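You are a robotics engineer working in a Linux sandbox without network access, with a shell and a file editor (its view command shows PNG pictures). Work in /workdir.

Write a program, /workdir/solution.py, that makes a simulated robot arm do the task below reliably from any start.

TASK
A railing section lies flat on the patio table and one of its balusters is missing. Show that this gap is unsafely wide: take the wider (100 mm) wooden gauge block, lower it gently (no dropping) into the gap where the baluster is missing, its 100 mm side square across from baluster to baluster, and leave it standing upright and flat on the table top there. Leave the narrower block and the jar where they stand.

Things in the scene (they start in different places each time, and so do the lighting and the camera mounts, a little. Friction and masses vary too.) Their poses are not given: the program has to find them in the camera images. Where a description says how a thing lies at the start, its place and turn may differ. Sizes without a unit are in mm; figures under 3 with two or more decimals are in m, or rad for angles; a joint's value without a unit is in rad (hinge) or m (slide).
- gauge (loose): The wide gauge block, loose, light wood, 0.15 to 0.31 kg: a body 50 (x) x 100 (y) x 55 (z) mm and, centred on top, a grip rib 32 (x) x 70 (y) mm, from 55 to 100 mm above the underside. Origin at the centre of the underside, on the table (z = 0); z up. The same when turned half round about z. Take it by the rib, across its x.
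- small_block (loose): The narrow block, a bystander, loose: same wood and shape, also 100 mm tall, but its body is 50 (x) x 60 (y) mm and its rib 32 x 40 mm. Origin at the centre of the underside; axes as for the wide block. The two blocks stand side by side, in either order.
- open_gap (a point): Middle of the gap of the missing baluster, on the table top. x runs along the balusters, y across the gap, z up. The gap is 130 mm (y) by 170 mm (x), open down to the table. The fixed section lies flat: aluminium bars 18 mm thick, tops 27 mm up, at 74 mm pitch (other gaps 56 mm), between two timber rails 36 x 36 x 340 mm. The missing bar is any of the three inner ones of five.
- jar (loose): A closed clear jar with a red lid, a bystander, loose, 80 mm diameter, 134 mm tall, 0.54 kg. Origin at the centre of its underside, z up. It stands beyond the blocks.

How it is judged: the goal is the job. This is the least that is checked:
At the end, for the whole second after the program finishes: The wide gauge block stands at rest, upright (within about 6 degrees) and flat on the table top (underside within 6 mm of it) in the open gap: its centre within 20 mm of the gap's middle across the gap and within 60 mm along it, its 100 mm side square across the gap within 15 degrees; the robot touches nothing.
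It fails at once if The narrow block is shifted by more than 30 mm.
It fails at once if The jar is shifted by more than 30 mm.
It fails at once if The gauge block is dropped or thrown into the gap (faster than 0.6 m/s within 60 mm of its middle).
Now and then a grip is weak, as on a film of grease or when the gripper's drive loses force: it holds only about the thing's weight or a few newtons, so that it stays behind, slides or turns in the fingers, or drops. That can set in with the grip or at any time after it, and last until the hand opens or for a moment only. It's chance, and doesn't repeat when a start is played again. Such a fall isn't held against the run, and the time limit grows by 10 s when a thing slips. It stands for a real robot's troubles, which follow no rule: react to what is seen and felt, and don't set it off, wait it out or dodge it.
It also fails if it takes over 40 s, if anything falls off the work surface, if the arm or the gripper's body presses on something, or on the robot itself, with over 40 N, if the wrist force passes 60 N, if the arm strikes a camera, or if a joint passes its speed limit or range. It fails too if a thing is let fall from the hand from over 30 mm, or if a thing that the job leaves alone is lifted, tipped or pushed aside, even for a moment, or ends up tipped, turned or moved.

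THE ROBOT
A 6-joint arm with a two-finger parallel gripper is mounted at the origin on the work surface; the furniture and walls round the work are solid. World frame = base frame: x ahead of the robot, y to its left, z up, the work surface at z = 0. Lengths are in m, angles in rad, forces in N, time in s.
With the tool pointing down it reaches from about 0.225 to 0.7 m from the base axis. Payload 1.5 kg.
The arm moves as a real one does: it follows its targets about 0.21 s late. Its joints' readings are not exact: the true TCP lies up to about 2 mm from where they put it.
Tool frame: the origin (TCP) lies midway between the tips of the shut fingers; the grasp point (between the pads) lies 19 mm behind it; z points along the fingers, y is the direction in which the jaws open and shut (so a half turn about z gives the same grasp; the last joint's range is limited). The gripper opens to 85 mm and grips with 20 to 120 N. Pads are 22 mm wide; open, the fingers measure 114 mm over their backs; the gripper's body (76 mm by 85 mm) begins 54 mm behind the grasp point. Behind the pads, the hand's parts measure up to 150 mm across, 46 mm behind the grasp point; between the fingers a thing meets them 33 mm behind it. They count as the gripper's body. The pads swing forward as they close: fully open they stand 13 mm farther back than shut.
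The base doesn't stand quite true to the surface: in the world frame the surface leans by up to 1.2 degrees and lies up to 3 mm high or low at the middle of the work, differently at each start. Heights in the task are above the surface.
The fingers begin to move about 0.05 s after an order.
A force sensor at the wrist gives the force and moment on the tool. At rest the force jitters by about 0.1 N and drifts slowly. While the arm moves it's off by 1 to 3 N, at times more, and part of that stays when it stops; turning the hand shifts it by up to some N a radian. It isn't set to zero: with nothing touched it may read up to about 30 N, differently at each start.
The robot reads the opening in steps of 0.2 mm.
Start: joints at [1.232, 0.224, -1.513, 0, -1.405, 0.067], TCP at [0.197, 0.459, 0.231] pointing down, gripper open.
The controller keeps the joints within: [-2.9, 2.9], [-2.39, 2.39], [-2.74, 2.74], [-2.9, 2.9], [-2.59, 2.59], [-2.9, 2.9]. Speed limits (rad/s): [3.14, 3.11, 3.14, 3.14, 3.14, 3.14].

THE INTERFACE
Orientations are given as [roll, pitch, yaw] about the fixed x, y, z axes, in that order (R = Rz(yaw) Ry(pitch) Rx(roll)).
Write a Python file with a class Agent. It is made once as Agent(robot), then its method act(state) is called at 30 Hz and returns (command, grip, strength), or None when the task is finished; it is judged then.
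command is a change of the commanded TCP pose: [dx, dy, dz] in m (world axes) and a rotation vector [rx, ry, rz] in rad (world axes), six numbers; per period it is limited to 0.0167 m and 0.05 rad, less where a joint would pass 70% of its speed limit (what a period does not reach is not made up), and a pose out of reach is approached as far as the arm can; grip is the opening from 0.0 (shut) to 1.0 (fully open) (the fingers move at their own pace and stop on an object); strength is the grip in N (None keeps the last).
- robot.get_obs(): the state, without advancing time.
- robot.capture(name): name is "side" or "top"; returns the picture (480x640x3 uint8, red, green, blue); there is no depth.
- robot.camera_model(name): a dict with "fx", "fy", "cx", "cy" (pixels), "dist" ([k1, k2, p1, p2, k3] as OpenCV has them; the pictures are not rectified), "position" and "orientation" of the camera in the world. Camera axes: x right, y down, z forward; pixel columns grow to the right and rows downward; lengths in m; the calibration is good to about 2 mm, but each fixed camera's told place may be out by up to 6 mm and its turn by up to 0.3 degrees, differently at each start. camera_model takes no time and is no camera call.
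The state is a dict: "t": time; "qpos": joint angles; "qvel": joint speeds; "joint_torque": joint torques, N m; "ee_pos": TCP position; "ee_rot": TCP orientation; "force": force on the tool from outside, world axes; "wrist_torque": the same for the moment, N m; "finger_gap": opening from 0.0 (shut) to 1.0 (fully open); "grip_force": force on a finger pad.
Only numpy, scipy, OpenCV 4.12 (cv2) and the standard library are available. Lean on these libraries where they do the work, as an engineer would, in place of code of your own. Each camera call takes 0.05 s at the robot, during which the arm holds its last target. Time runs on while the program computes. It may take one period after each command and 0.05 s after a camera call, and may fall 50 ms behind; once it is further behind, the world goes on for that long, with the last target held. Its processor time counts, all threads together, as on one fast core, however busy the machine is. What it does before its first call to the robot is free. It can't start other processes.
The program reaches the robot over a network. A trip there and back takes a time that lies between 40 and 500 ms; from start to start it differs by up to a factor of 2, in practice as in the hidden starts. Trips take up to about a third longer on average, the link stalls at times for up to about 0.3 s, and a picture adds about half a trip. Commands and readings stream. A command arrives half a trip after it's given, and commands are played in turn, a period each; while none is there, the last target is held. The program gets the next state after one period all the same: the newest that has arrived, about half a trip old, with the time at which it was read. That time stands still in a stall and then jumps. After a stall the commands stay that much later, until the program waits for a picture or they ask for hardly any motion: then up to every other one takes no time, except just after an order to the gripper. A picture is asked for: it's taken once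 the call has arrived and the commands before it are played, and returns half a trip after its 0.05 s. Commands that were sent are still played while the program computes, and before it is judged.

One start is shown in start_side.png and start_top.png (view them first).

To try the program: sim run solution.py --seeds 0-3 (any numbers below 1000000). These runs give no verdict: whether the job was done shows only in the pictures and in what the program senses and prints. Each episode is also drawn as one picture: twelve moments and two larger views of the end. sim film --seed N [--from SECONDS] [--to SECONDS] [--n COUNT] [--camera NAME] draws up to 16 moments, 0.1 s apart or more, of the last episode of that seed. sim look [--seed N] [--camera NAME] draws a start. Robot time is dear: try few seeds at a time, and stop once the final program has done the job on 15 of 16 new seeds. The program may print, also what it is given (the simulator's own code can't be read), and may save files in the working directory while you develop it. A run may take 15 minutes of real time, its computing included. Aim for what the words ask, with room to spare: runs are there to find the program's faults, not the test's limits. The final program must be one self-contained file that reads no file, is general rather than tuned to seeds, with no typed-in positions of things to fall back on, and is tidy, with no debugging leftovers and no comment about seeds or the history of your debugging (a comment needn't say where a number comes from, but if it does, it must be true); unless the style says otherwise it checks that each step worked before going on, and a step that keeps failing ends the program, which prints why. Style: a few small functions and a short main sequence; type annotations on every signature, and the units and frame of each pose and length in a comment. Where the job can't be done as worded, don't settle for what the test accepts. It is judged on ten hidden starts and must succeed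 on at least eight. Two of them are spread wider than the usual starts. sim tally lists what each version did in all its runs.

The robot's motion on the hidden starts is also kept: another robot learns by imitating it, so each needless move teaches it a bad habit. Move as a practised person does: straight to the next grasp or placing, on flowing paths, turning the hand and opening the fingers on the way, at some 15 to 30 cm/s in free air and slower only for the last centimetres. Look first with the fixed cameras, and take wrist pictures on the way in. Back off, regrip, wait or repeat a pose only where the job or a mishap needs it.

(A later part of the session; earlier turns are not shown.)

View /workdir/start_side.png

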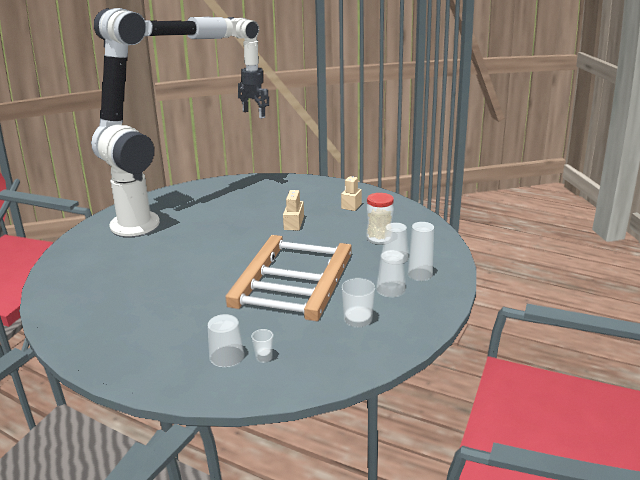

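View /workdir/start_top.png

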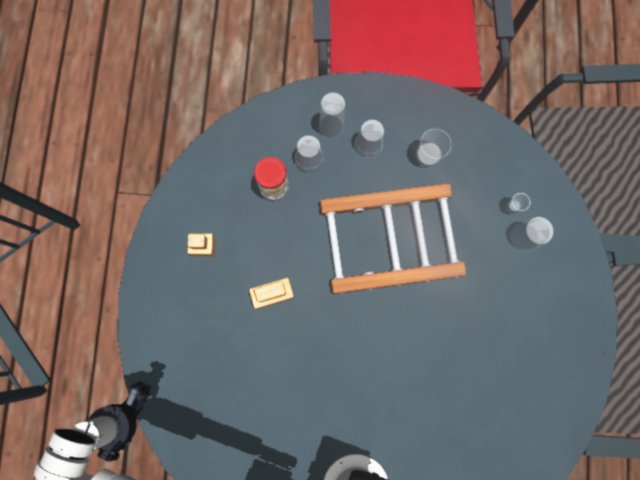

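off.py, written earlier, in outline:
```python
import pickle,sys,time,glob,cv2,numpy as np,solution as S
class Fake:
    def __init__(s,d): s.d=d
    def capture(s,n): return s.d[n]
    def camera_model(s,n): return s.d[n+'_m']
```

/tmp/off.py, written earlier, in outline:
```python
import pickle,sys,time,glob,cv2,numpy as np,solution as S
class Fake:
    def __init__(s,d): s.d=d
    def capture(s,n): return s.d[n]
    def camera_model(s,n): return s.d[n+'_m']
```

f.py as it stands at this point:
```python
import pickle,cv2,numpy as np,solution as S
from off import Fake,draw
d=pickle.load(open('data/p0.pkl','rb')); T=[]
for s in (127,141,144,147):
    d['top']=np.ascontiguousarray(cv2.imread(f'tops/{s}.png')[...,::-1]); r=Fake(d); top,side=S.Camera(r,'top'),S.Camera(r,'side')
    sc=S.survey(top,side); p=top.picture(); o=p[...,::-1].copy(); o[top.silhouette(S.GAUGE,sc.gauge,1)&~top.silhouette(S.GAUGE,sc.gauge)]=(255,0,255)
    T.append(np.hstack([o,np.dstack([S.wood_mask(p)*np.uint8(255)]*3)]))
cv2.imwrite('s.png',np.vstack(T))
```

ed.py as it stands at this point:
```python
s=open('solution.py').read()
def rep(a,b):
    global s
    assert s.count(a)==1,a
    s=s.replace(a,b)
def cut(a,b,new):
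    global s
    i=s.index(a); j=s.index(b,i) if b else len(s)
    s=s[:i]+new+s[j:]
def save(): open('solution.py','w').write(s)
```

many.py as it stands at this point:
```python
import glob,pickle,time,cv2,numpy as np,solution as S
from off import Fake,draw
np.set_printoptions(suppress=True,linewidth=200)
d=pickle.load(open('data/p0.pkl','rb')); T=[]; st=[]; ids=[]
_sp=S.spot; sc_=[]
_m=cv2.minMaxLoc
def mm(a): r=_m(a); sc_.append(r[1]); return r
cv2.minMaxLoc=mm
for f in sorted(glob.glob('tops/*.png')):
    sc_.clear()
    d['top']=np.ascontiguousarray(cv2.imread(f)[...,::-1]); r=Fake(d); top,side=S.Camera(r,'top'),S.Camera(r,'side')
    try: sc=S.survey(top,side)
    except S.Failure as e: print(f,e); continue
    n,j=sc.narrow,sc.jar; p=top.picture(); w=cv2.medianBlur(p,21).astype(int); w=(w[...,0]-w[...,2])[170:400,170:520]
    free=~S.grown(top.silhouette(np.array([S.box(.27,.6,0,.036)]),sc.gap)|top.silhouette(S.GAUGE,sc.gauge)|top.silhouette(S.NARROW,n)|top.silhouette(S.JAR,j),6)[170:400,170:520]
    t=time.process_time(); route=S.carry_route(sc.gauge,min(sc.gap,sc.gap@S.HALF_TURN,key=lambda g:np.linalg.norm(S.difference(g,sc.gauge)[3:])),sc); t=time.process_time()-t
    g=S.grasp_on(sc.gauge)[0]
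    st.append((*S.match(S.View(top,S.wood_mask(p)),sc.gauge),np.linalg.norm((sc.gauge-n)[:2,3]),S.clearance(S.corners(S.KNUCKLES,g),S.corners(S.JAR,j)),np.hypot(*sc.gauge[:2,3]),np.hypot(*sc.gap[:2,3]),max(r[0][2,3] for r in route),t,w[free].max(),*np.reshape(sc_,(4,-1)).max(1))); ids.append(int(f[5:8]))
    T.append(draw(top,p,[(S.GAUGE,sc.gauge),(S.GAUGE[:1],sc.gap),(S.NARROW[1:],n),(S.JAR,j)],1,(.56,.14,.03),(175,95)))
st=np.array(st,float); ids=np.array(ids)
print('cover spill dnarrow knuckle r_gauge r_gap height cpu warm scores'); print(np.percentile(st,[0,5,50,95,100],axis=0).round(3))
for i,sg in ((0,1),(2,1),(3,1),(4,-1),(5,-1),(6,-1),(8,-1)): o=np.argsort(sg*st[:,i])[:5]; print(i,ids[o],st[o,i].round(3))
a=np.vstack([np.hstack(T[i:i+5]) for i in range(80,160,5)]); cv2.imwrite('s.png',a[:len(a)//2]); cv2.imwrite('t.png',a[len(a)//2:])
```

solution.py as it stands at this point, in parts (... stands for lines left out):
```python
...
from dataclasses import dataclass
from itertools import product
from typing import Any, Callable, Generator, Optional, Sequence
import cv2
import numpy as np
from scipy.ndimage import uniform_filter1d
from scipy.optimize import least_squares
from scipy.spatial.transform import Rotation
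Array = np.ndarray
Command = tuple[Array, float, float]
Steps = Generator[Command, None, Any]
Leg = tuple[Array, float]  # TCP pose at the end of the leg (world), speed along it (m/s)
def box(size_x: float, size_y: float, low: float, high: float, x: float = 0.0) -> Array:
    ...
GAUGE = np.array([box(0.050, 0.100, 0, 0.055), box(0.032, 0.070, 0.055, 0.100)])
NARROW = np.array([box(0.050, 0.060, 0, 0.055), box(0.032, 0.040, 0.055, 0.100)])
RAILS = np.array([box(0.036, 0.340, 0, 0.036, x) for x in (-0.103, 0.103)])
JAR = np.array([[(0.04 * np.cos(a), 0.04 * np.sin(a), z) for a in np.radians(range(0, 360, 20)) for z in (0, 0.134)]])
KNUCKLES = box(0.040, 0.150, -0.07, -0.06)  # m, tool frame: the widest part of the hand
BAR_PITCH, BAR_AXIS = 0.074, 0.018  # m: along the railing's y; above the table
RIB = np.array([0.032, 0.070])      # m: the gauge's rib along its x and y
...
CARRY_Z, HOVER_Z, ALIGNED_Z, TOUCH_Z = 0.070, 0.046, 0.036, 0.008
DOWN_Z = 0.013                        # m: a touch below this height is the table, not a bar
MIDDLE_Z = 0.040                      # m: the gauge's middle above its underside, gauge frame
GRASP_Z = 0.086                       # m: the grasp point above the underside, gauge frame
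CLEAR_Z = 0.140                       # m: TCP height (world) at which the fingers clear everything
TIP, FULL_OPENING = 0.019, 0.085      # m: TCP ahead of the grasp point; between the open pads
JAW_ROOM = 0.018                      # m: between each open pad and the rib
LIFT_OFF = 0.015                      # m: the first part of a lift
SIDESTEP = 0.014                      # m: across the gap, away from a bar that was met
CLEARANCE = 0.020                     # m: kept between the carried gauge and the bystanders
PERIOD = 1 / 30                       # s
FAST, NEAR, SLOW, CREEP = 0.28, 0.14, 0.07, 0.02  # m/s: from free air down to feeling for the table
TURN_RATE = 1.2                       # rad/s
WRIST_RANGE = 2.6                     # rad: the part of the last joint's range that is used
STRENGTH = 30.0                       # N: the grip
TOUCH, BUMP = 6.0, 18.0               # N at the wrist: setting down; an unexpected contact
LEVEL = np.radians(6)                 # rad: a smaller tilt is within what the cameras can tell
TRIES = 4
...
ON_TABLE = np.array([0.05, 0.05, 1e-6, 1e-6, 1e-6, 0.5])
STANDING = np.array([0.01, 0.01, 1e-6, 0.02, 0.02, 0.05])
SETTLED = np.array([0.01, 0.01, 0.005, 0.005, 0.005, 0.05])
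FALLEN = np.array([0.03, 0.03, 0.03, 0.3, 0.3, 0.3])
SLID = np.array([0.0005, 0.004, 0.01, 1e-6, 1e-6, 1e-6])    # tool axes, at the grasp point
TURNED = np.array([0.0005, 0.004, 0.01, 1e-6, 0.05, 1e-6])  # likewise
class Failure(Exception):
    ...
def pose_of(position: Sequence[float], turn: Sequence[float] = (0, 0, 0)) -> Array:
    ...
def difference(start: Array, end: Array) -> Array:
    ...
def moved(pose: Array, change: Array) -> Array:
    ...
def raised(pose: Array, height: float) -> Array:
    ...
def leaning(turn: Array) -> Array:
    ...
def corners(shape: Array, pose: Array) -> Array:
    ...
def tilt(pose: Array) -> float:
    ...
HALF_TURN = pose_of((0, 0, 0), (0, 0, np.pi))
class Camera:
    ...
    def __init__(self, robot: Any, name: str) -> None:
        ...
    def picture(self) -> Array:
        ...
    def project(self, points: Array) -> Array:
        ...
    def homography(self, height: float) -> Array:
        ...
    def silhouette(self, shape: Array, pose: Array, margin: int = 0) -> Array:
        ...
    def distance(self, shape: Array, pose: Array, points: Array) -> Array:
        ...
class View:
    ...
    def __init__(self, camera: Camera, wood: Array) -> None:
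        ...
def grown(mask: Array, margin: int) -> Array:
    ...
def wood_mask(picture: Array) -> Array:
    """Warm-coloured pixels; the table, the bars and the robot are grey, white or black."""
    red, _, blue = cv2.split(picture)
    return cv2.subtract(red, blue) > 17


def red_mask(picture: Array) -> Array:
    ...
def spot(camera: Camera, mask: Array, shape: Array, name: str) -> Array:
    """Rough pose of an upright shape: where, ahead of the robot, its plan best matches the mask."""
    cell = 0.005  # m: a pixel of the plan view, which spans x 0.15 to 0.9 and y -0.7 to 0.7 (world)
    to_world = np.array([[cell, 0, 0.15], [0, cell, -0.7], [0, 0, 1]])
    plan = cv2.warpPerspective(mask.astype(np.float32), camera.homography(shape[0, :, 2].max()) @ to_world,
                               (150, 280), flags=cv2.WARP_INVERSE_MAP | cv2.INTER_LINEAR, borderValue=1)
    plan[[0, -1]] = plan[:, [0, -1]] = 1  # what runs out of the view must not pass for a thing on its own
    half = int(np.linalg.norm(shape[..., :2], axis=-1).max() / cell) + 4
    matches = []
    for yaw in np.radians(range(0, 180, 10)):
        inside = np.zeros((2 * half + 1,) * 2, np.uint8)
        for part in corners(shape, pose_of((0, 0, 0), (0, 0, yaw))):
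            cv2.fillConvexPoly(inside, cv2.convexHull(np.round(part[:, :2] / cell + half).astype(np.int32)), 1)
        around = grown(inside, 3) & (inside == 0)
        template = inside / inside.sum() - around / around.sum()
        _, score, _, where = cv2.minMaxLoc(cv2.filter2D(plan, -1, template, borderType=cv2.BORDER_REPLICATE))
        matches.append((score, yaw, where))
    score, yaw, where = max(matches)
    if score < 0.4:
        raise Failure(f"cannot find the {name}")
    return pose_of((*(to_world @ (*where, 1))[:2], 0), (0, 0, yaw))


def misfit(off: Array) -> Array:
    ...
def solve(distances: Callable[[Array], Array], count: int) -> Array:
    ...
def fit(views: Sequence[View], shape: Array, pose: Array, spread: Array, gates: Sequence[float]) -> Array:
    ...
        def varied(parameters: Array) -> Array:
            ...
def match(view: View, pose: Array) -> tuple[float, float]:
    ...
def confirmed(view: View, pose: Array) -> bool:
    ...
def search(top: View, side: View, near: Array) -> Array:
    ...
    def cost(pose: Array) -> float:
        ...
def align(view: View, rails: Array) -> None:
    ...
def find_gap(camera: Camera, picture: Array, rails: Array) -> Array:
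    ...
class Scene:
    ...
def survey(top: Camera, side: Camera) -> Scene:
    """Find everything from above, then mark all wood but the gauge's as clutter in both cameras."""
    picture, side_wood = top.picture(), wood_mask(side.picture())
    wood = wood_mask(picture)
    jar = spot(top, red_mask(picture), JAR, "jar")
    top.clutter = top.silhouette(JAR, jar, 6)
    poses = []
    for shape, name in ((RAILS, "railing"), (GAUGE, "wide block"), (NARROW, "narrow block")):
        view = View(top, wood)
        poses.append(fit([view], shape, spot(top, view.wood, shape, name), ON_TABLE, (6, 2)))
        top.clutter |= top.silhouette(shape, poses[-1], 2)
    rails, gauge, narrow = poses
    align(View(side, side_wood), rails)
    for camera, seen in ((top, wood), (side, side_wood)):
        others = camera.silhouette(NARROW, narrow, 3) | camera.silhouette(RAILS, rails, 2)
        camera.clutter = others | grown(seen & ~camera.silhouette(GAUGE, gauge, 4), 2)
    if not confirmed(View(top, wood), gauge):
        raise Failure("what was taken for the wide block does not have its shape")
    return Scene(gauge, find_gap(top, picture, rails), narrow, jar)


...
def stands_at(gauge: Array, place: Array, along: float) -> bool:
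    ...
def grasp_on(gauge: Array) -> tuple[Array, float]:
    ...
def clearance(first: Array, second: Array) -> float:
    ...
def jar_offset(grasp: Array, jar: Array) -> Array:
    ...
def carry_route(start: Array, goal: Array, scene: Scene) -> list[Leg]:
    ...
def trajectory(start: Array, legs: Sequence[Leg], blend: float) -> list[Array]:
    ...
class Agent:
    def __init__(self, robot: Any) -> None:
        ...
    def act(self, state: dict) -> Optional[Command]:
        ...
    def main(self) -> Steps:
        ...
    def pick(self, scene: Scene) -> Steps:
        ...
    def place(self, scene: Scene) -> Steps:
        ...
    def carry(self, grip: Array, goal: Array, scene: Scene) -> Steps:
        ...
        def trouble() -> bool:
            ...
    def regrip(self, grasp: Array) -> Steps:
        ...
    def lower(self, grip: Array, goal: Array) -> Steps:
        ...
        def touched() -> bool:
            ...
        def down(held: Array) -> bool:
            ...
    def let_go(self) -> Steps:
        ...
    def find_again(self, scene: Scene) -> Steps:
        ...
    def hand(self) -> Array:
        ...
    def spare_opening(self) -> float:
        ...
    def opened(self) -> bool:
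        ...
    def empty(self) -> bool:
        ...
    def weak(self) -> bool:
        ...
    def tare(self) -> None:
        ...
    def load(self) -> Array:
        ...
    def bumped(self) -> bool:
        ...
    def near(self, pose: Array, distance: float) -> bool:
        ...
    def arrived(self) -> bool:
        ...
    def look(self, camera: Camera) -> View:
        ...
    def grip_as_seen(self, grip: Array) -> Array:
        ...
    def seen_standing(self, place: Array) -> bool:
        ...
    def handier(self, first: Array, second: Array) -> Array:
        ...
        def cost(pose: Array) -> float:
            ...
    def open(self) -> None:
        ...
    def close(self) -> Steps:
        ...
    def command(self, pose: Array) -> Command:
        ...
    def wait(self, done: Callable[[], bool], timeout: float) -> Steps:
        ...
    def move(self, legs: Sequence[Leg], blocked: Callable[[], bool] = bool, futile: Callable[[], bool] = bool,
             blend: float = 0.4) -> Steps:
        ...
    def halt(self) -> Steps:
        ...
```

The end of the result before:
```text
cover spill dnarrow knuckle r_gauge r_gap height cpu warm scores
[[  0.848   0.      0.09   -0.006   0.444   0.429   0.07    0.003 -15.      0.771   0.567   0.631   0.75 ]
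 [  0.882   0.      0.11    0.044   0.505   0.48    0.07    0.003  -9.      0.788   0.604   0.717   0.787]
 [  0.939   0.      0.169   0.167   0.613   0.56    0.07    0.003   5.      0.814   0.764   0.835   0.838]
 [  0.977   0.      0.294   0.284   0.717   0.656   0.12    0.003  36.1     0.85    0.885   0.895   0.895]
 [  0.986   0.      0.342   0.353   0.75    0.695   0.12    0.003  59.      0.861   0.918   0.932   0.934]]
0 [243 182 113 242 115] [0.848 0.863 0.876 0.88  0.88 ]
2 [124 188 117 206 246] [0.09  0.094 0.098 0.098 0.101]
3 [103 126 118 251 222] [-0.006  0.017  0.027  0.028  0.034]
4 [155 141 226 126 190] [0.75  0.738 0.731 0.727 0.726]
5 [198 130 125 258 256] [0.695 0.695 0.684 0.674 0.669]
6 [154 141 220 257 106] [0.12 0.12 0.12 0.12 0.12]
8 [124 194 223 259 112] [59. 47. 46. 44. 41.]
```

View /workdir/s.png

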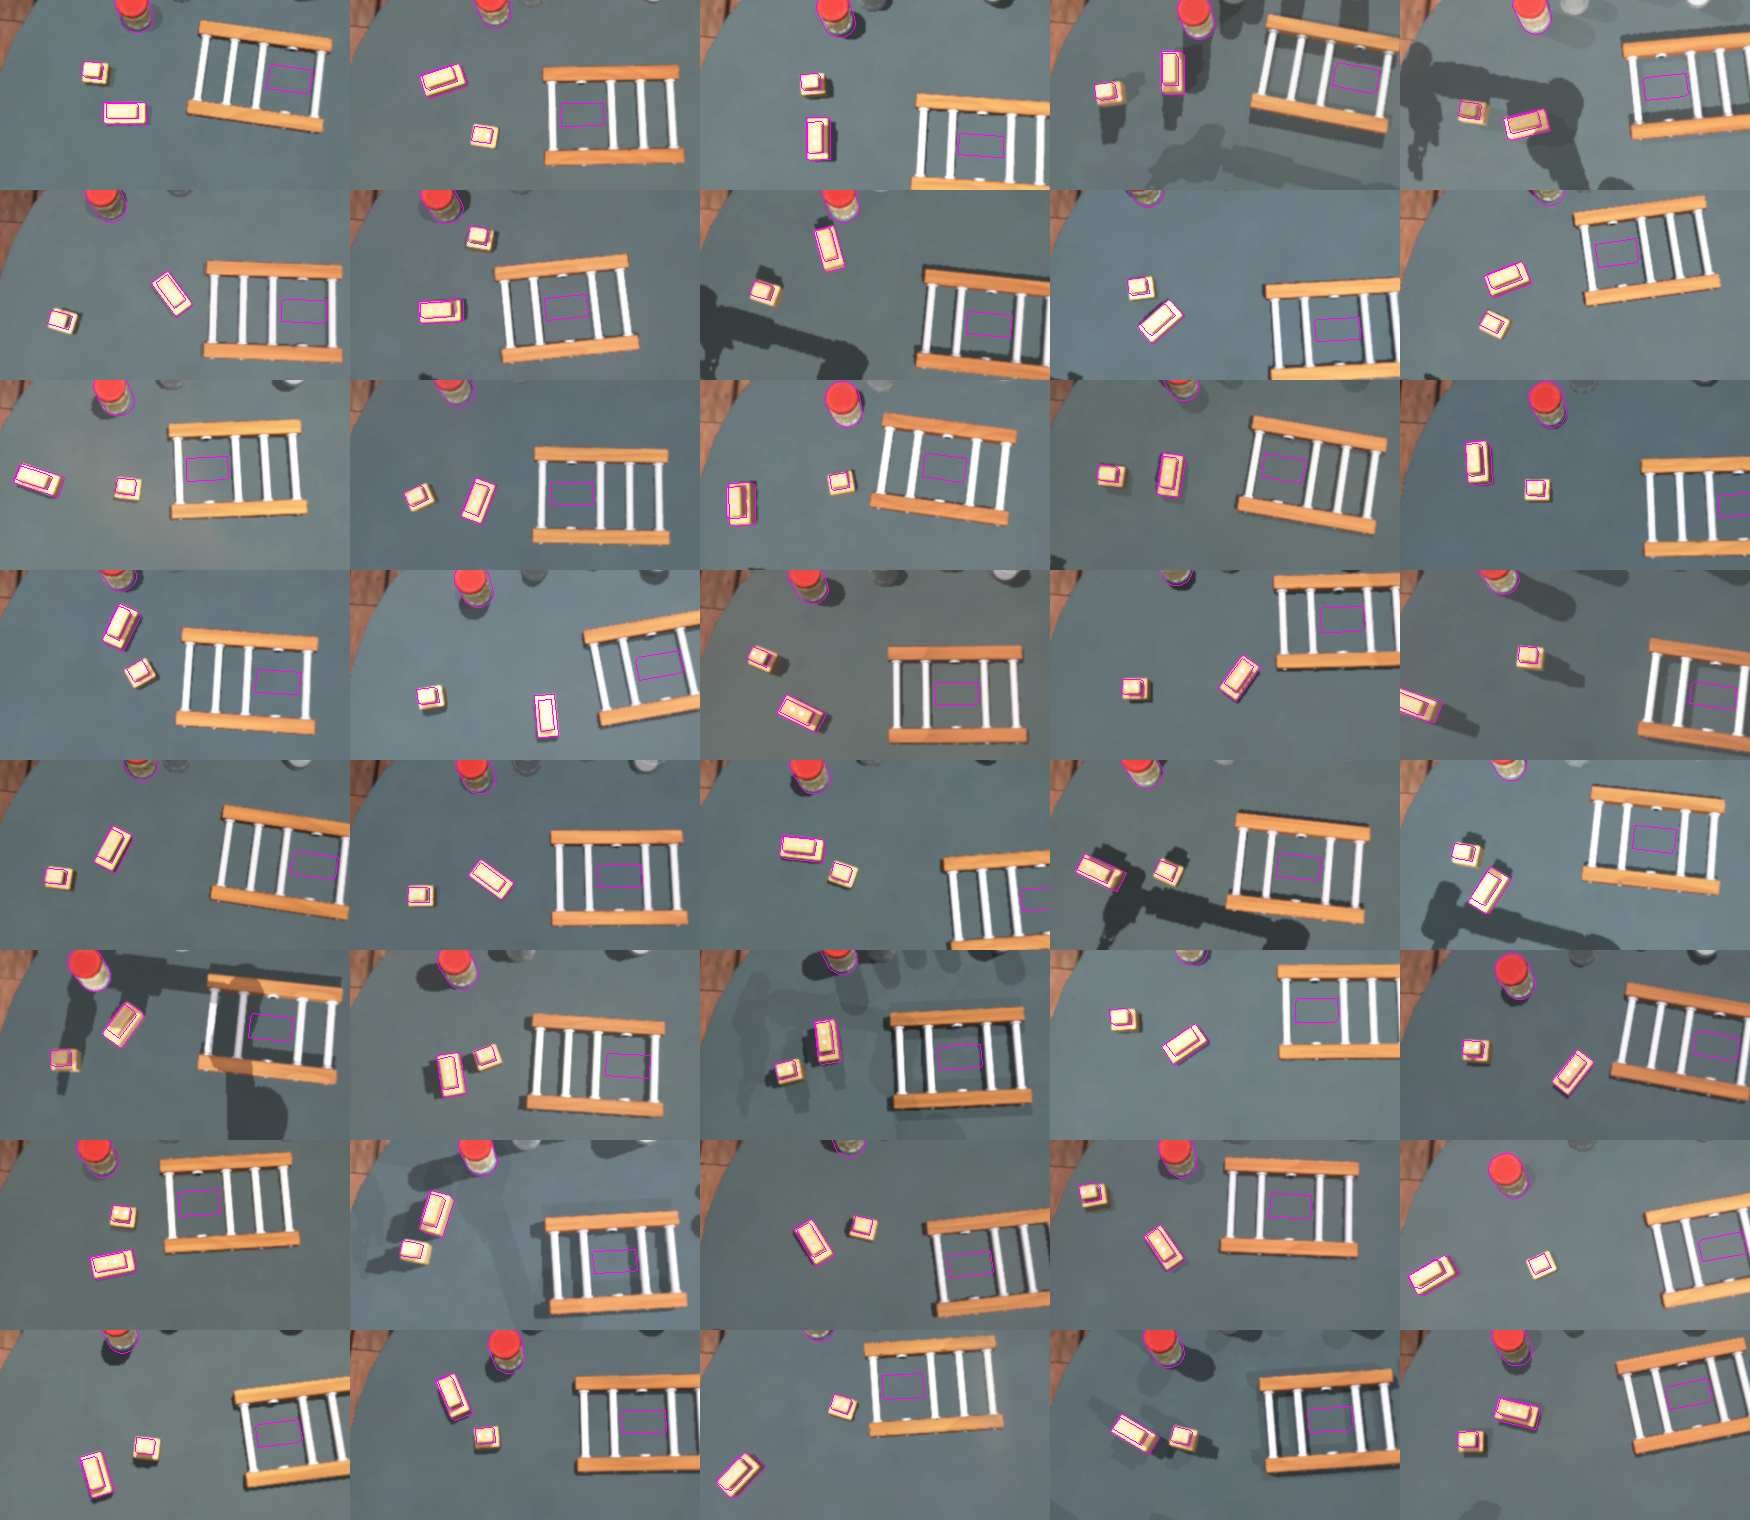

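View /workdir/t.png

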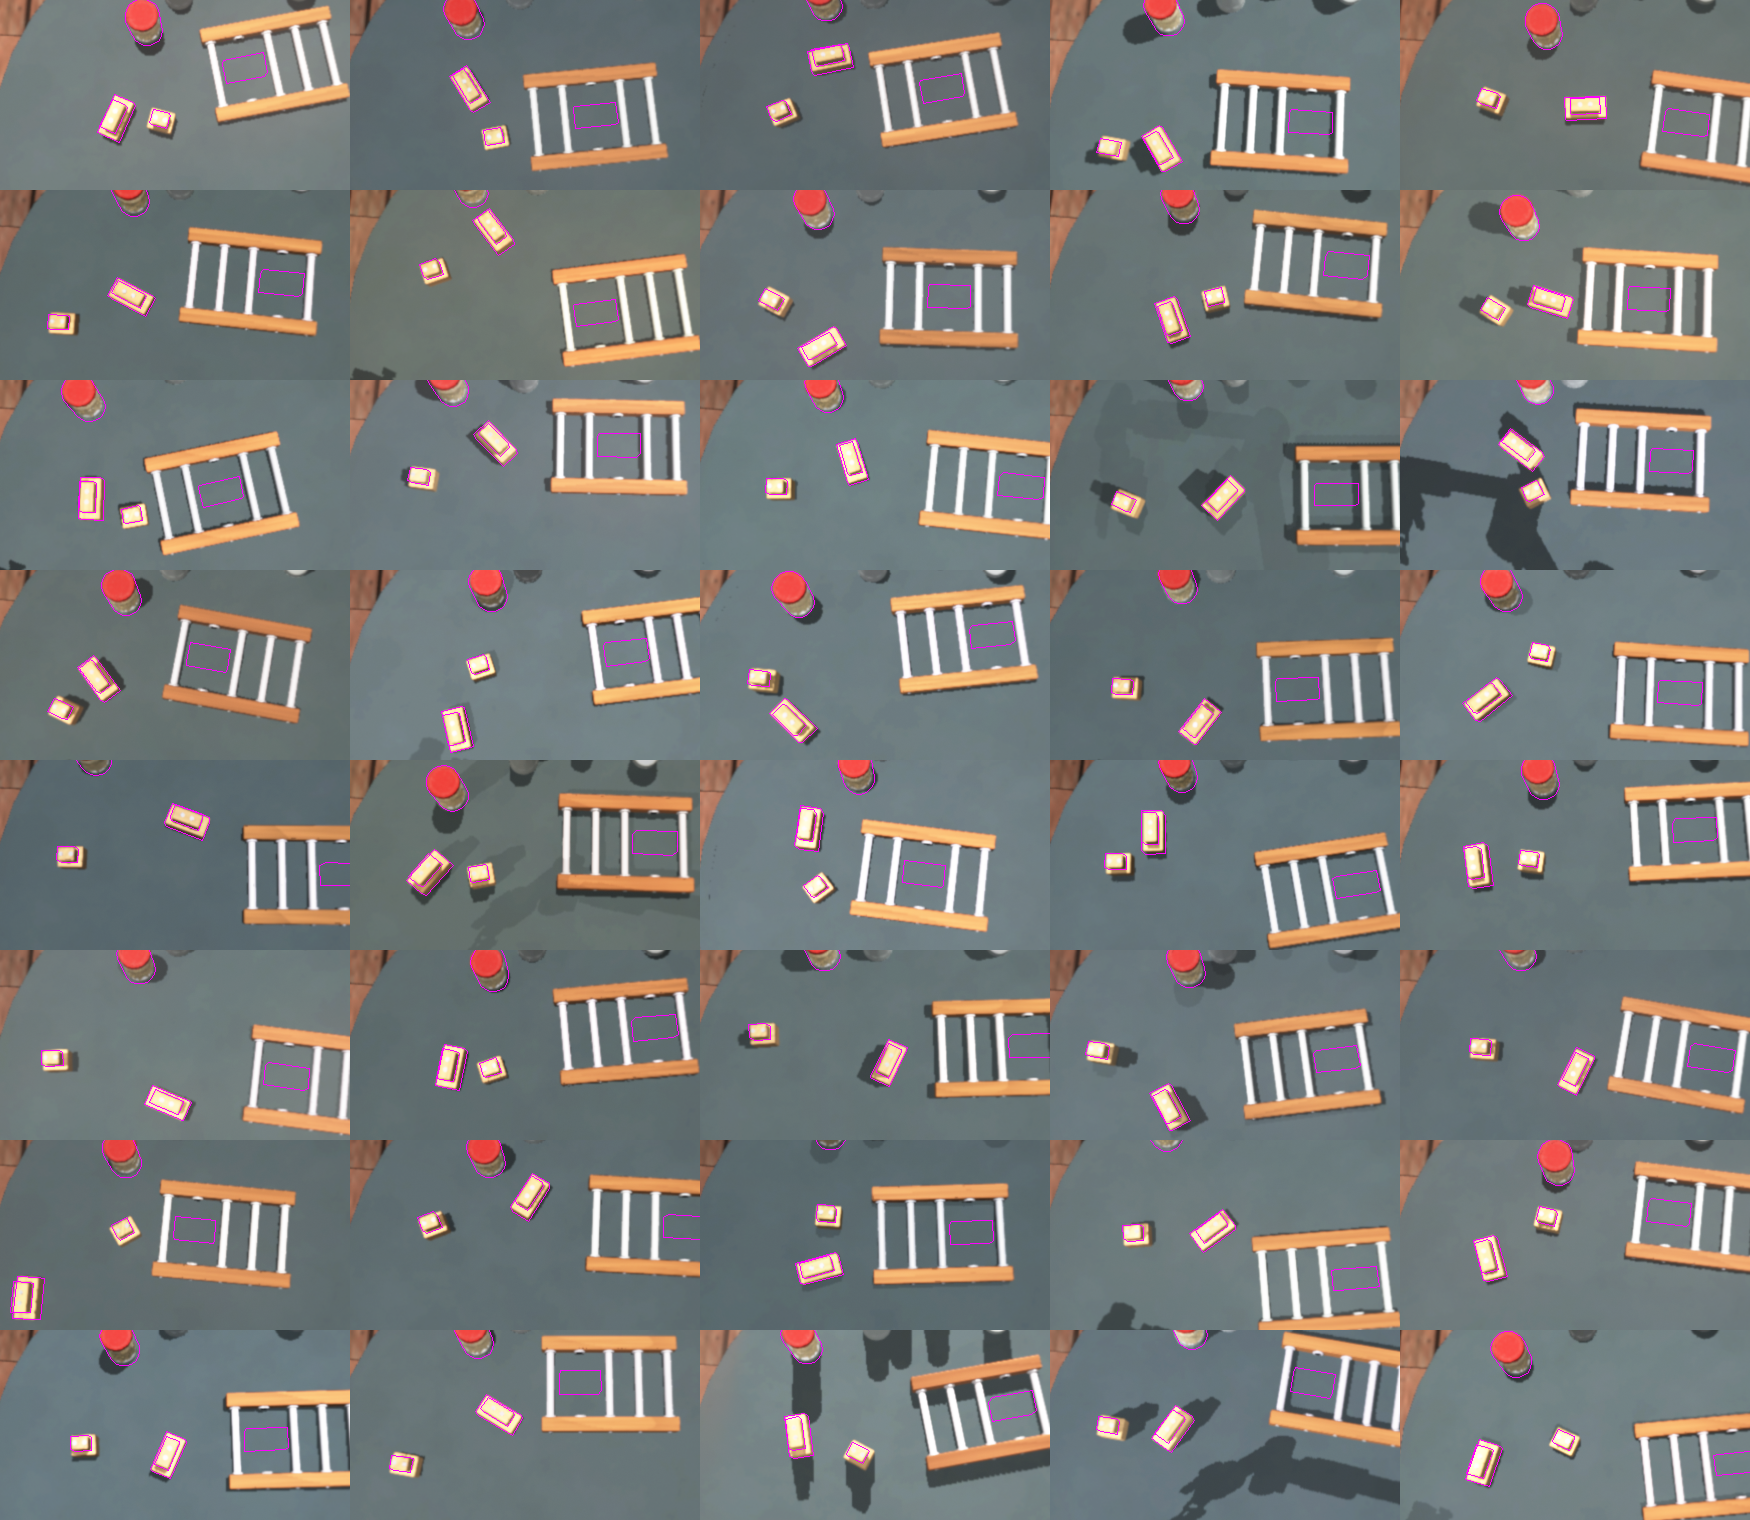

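```bash
cd /workdir; cat > f.py <<'E'
import glob,pickle,cv2,numpy as np,solution as S
from off import Fake
d=pickle.load(open('data/p0.pkl','rb')); R=[]; sc_=[]; _m=cv2.minMaxLoc
def mm(a): r=_m(a); sc_.append(r[1]); return r
cv2.minMaxLoc=mm; G=[]
for f in sorted(glob.glob('tops/*.png')):
    sc_.clear(); d['top']=np.ascontiguousarray(cv2.imread(f)[...,::-1]); r=Fake(d); top,side=S.Camera(r,'top'),S.Camera(r,'side')
    sc=S.survey(top,side); p=top.picture(); w=S.wood_mask(p); g=max(sc_[36:54]); sc_.clear()
    m=w&top.silhouette(S.NARROW,sc.narrow,4); top.clutter[:]=False
    q=S.fit([S.View(top,m)],S.GAUGE,S.spot(top,m,S.GAUGE,'x'),S.ON_TABLE,(6,2)); R.append((g,max(sc_),g-max(sc_),S.match(S.View(top,m),q)[0]))
    known=top.silhouette(np.array([S.box(.25,.1,0,.036)]),sc.gap)
    ex=w&~S.grown(~w,0); n,l,st,_=cv2.connectedComponentsWithStats(w.astype(np.uint8)); G.append((w[150:400,170:530].sum(),f,p,w))
print(np.percentile(R,[0,5,50,95,100],axis=0).round(2))
G.sort(key=lambda x:-x[0]); print([(g[0],g[1]) for g in G[:6]],G[80][0])
cv2.imwrite('s.png',np.vstack([np.hstack([g[2][100:420,:,::-1],np.dstack([g[3][100:420]*np.uint8(255)]*3)]) for g in G[:4]]))
E
python3 f.py; cat solution.py tail.py > dev.py; for s in 103 124 155 198; do sim run dev.py --seeds $s & done; wait
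```

View /workdir/s.png

```text
[[0.63 0.49 0.05 0.53]
 [0.72 0.52 0.13 0.54]
 [0.83 0.57 0.25 0.58]
 [0.89 0.66 0.34 0.63]
 [0.93 0.68 0.41 0.65]]
[(np.int64(8143), 'tops/111.png'), (np.int64(7968), 'tops/134.png'), (np.int64(7912), 'tops/224.png'), (np.int64(7872), 'tops/226.png'), (np.int64(7871), 'tops/229.png'), (np.int64(7777), 'tops/205.png')] 7174
seed 198: ran (12.94 s, 0.81 s of it while the program computed)
  peaks (forces smoothed over 0.04 s; joint_speed as a share of its limit): {'wrist_N': 15.07, 'joint_speed': 0.43}
  printed:
    gauge [0.505 0.086] gap [ 0.655 -0.174]
    turned 5.86 d [ 0.8 -2.   3.5 -1.4 -0.  -0. ] [0.76 0.  ] in gap [ 0.7 -0.9 53.6] cpu 0.004
    slid 5.86 d [ 0.2  0.2  3.1 -0.   0.   0. ] [0.77 0.  ] in gap [ 0.2  1.2 53.1] cpu 0.007
    stand 8.18 d [ 2.8 -2.1  0.   0.4 -0.2  1.9] [0.86 0.  ] in gap [ 2.8 -2.1  0. ] cpu 0.004
    The wide block stands in the gap.
    done at 8.18 narrow/jar check:
    search 10.59 in gap [ 2.1  1.5 -0. ] up [0. 0. 1.] yaw 1.2 [0.94 0.   0.84 0.  ] cpu 0.55
    narrow moved [-0.  0.  0.]
    log 3420_567 t 10.625
seed 124: ran (13.29 s, 0.75 s of it while the program computed)
  peaks (forces smoothed over 0.04 s; joint_speed as a share of its limit): {'wrist_N': 12.91, 'joint_speed': 0.33}
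  printed:
    gauge [0.542 0.276] gap [ 0.658 -0.172]
    turned 6.22 d [ 5.  -2.7  5.8 -2.2 -0.2 -0. ] [0.81 0.  ] in gap [ 6.5 -2.5 56. ] cpu 0.006
    slid 6.22 d [ 3.7  0.6  5.1 -0.   0.   0. ] [0.81 0.  ] in gap [ 5.6  0.9 55.3] cpu 0.008
    stand 8.64 d [ 3.9 -4.1  0.  -0.1  1.4  2.3] [0.84 0.  ] in gap [ 3.5 -4.4  0. ] cpu 0.007
    The wide block stands in the gap.
    done at 8.64 narrow/jar check:
    search 10.92 in gap [ 2.8 -4.5  0. ] up [-0.  0.  1.] yaw -0.2 [0.95 0.   0.82 0.  ] cpu 0.49
    narrow moved [ 0.  -0.  -0.2]
    log 3899_580 t 10.9583
seed 103: ran (13.32 s, 0.78 s of it while the program computed)
  peaks (forces smoothed over 0.04 s; joint_speed as a share of its limit): {'wrist_N': 15.54, 'joint_speed': 0.3}
  printed:
    gauge [0.603 0.165] gap [ 0.597 -0.248]
    turned 6.58 d [0.6 0.3 2.2 0.1 0.  0. ] [0.86 0.  ] in gap [ 2.8  0.9 53.5] cpu 0.006
    slid 6.58 d [ 0.6  0.2  2.2  0.  -0.   0. ] [0.86 0.  ] in gap [ 2.9  0.8 53.6] cpu 0.008
    stand 8.9 d [ 2.5 -0.5  0.  -0.3  0.1  2.5] [0.87 0.  ] in gap [ 2.4 -0.9  0. ] cpu 0.005
    The wide block stands in the gap.
    done at 8.9 narrow/jar check:
    search 11.0 in gap [3.  0.6 0. ] up [0. 0. 1.] yaw -1.0 [0.89 0.   0.75 0.  ] cpu 0.51
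    narrow moved [0. 0. 0.]
    log 3474_741 t 11.0333
seed 155: ran (13.33 s, 0.73 s of it while the program computed)
  peaks (forces smoothed over 0.04 s; joint_speed as a share of its limit): {'wrist_N': 18.37, 'joint_speed': 0.38}
  printed:
    gauge [0.642 0.333] gap [ 0.542 -0.211]
    turned 6.81 d [-0.6  0.4  4.4  0.2  0.   0. ] [0.92 0.  ] in gap [ 0.5  0.6 54.8] cpu 0.006
    slid 6.81 d [-0.5  0.   4.4  0.  -0.   0. ] [0.92 0.  ] in gap [ 0.6  0.2 54.9] cpu 0.004
    stand 9.1 d [ 3.8 -3.   0.  -0.1 -0.8  2.8] [0.89 0.  ] in gap [ 3.6 -3.2  0. ] cpu 0.005
    The wide block stands in the gap.
    done at 9.1 narrow/jar check:
    search 11.01 in gap [ 2.5 -2.6 -0. ] up [ 0. -0.  1.] yaw 0.6 [0.93 0.   0.86 0.  ] cpu 0.5
    narrow moved [-0.  0.  0.]
    log 3928_634 t 11.0417
seed 198 drawn, picture: /workdir/pics/film_28_198.png
1 run
seed 124 drawn, picture: /workdir/pics/film_27_124.png
1 run
seed 103 drawn, picture: /workdir/pics/film_26_103.png
1 run
seed 155 drawn, picture: /workdir/pics/film_25_155.png
1 run
```

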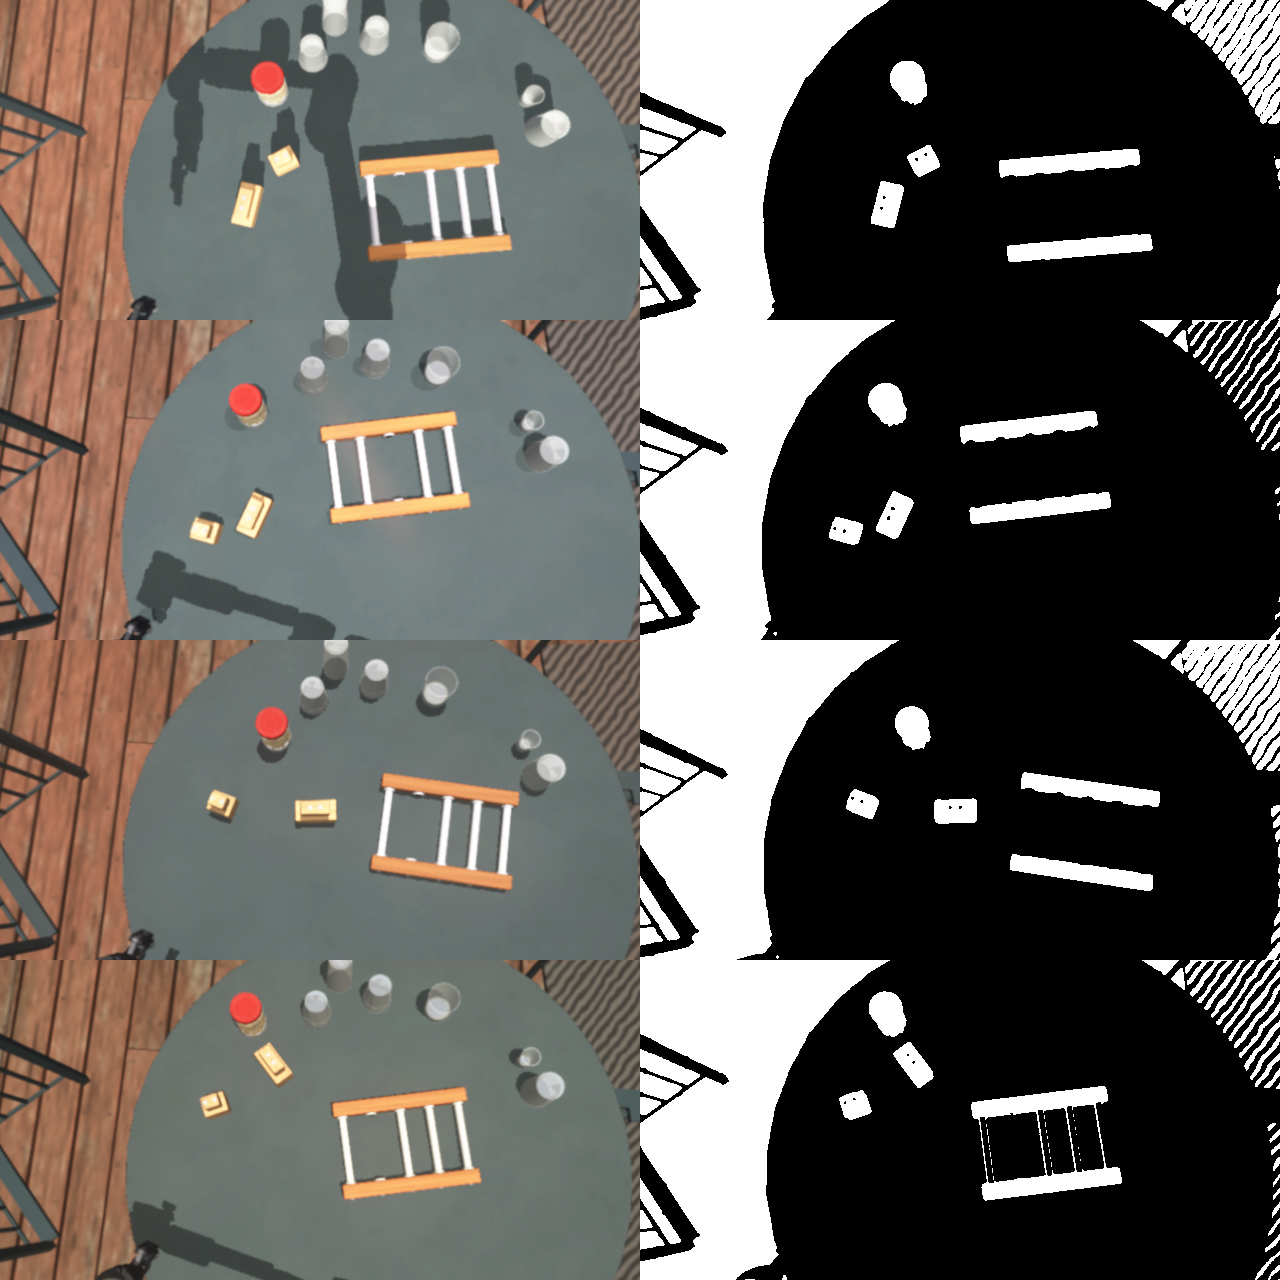

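```bash
cd /workdir; python3 - <<'E'
from ed import *
rep('''    red, _, blue = cv2.split(picture)
    return cv2.subtract(red, blue) > 17
''','''    warmth = picture[..., 0].astype(np.int16) - picture[..., 2]
    table = np.median(warmth[160:400:8, 160:480:8])  # the table fills the middle of both pictures
    return warmth > max(17, table + 20)
''')
cut("    jar = spot(top","    align(View",'''    jar = spot(top, red_mask(picture), JAR, "jar")

    def find(shape: Array, name: str, taken: Array) -> Array:
        top.clutter = taken
        view = View(top, wood)
        return fit([view], shape, spot(top, view.wood, shape, name), ON_TABLE, (6, 2))

    known = top.silhouette(JAR, jar, 6)
    rails = find(RAILS, "railing", known)
    known |= top.silhouette(RAILS, rails, 2)
    first = find(GAUGE, "blocks", known)
    second = find(GAUGE, "second block", known | top.silhouette(GAUGE, first, 1))
    gauge = max(first, second, key=lambda pose: wood[top.silhouette(GAUGE, pose)].mean())
    narrow = find(NARROW, "narrow block", known | top.silhouette(GAUGE, gauge, 2))
''')
rep("if score < 0.4:","if score < 0.3:")
save()
E
sed -i 's/reshape(sc_,(4,-1))/reshape(sc_,(5,-1))/' many.py; python3 many.py
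python3 - <<'E'
import pickle,numpy as np,cv2
np.set_printoptions(suppress=True,precision=2)
im=np.full((800,1200,3),255,np.uint8)
for j,k in enumerate(('3928_634','3474_741','3899_580','3420_567')):
    L=pickle.load(open(f'/workdir/data/r{k}.pkl','rb')); q=np.array([s[0]['qpos'] for s in L['st']]); print(k,q.min(0),q.max(0))
    t=np.array([s[0]['t'] for s in L['st']]); p=np.array([s[0]['ee_pos'] for s in L['st']]); t,i=np.unique(t,return_index=True); p=p[i]
    v=np.linalg.norm(p[2:]-p[:-2],axis=1)/(t[2:]-t[:-2]); y=200*(j+1)-5
    cv2.line(im,(0,y),(1200,y),(200,200,200))
    cv2.polylines(im,[np.c_[t[1:-1]*120,y-v*550].astype(np.int32)],False,(0,0,255)); cv2.polylines(im,[np.c_[t*120,y-p[:,2]*700].astype(np.int32)],False,(255,0,0))
cv2.imwrite('/workdir/s.png',im)
E
```

View /workdir/s.png

```text
cover spill dnarrow knuckle r_gauge r_gap height cpu warm scores
[[  0.848   0.      0.09   -0.006   0.444   0.429   0.07    0.003 -15.      0.771   0.567   0.631   0.49    0.75 ]
 [  0.882   0.      0.11    0.044   0.505   0.48    0.07    0.003  -9.      0.788   0.604   0.717   0.516   0.787]
 [  0.939   0.      0.169   0.167   0.613   0.56    0.07    0.003   5.      0.814   0.764   0.835   0.573   0.838]
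 [  0.977   0.      0.294   0.284   0.717   0.656   0.12    0.003  36.1     0.85    0.885   0.895   0.659   0.895]
 [  0.986   0.      0.342   0.353   0.75    0.695   0.12    0.003  59.      0.861   0.918   0.932   0.676   0.934]]
0 [243 182 113 242 115] [0.848 0.863 0.876 0.88  0.88 ]
2 [124 188 117 206 246] [0.09  0.094 0.098 0.098 0.101]
3 [103 126 118 251 222] [-0.006  0.017  0.027  0.028  0.034]
4 [155 141 226 126 190] [0.75  0.738 0.731 0.727 0.726]
5 [198 130 125 258 256] [0.695 0.695 0.684 0.674 0.669]
6 [154 141 220 257 106] [0.12 0.12 0.12 0.12 0.12]
8 [124 194 223 259 112] [59. 47. 46. 44. 41.]
3928_634 [-0.31 -0.39 -2.15 -0.   -1.49 -1.94] [ 1.23  1.01 -0.68  0.   -1.11  0.34]
3474_741 [-0.34 -0.39 -2.15  0.   -1.4  -2.06] [ 1.23  0.76 -1.08  0.   -1.17  0.07]
3899_580 [-0.21 -0.39 -2.16  0.   -1.42 -1.88] [ 1.23  0.85 -0.93  0.   -1.16  0.07]
3420_567 [-0.21 -0.39 -2.15  0.   -1.42 -2.3 ] [ 1.23  0.86 -0.92  0.   -1.05  0.07]
```

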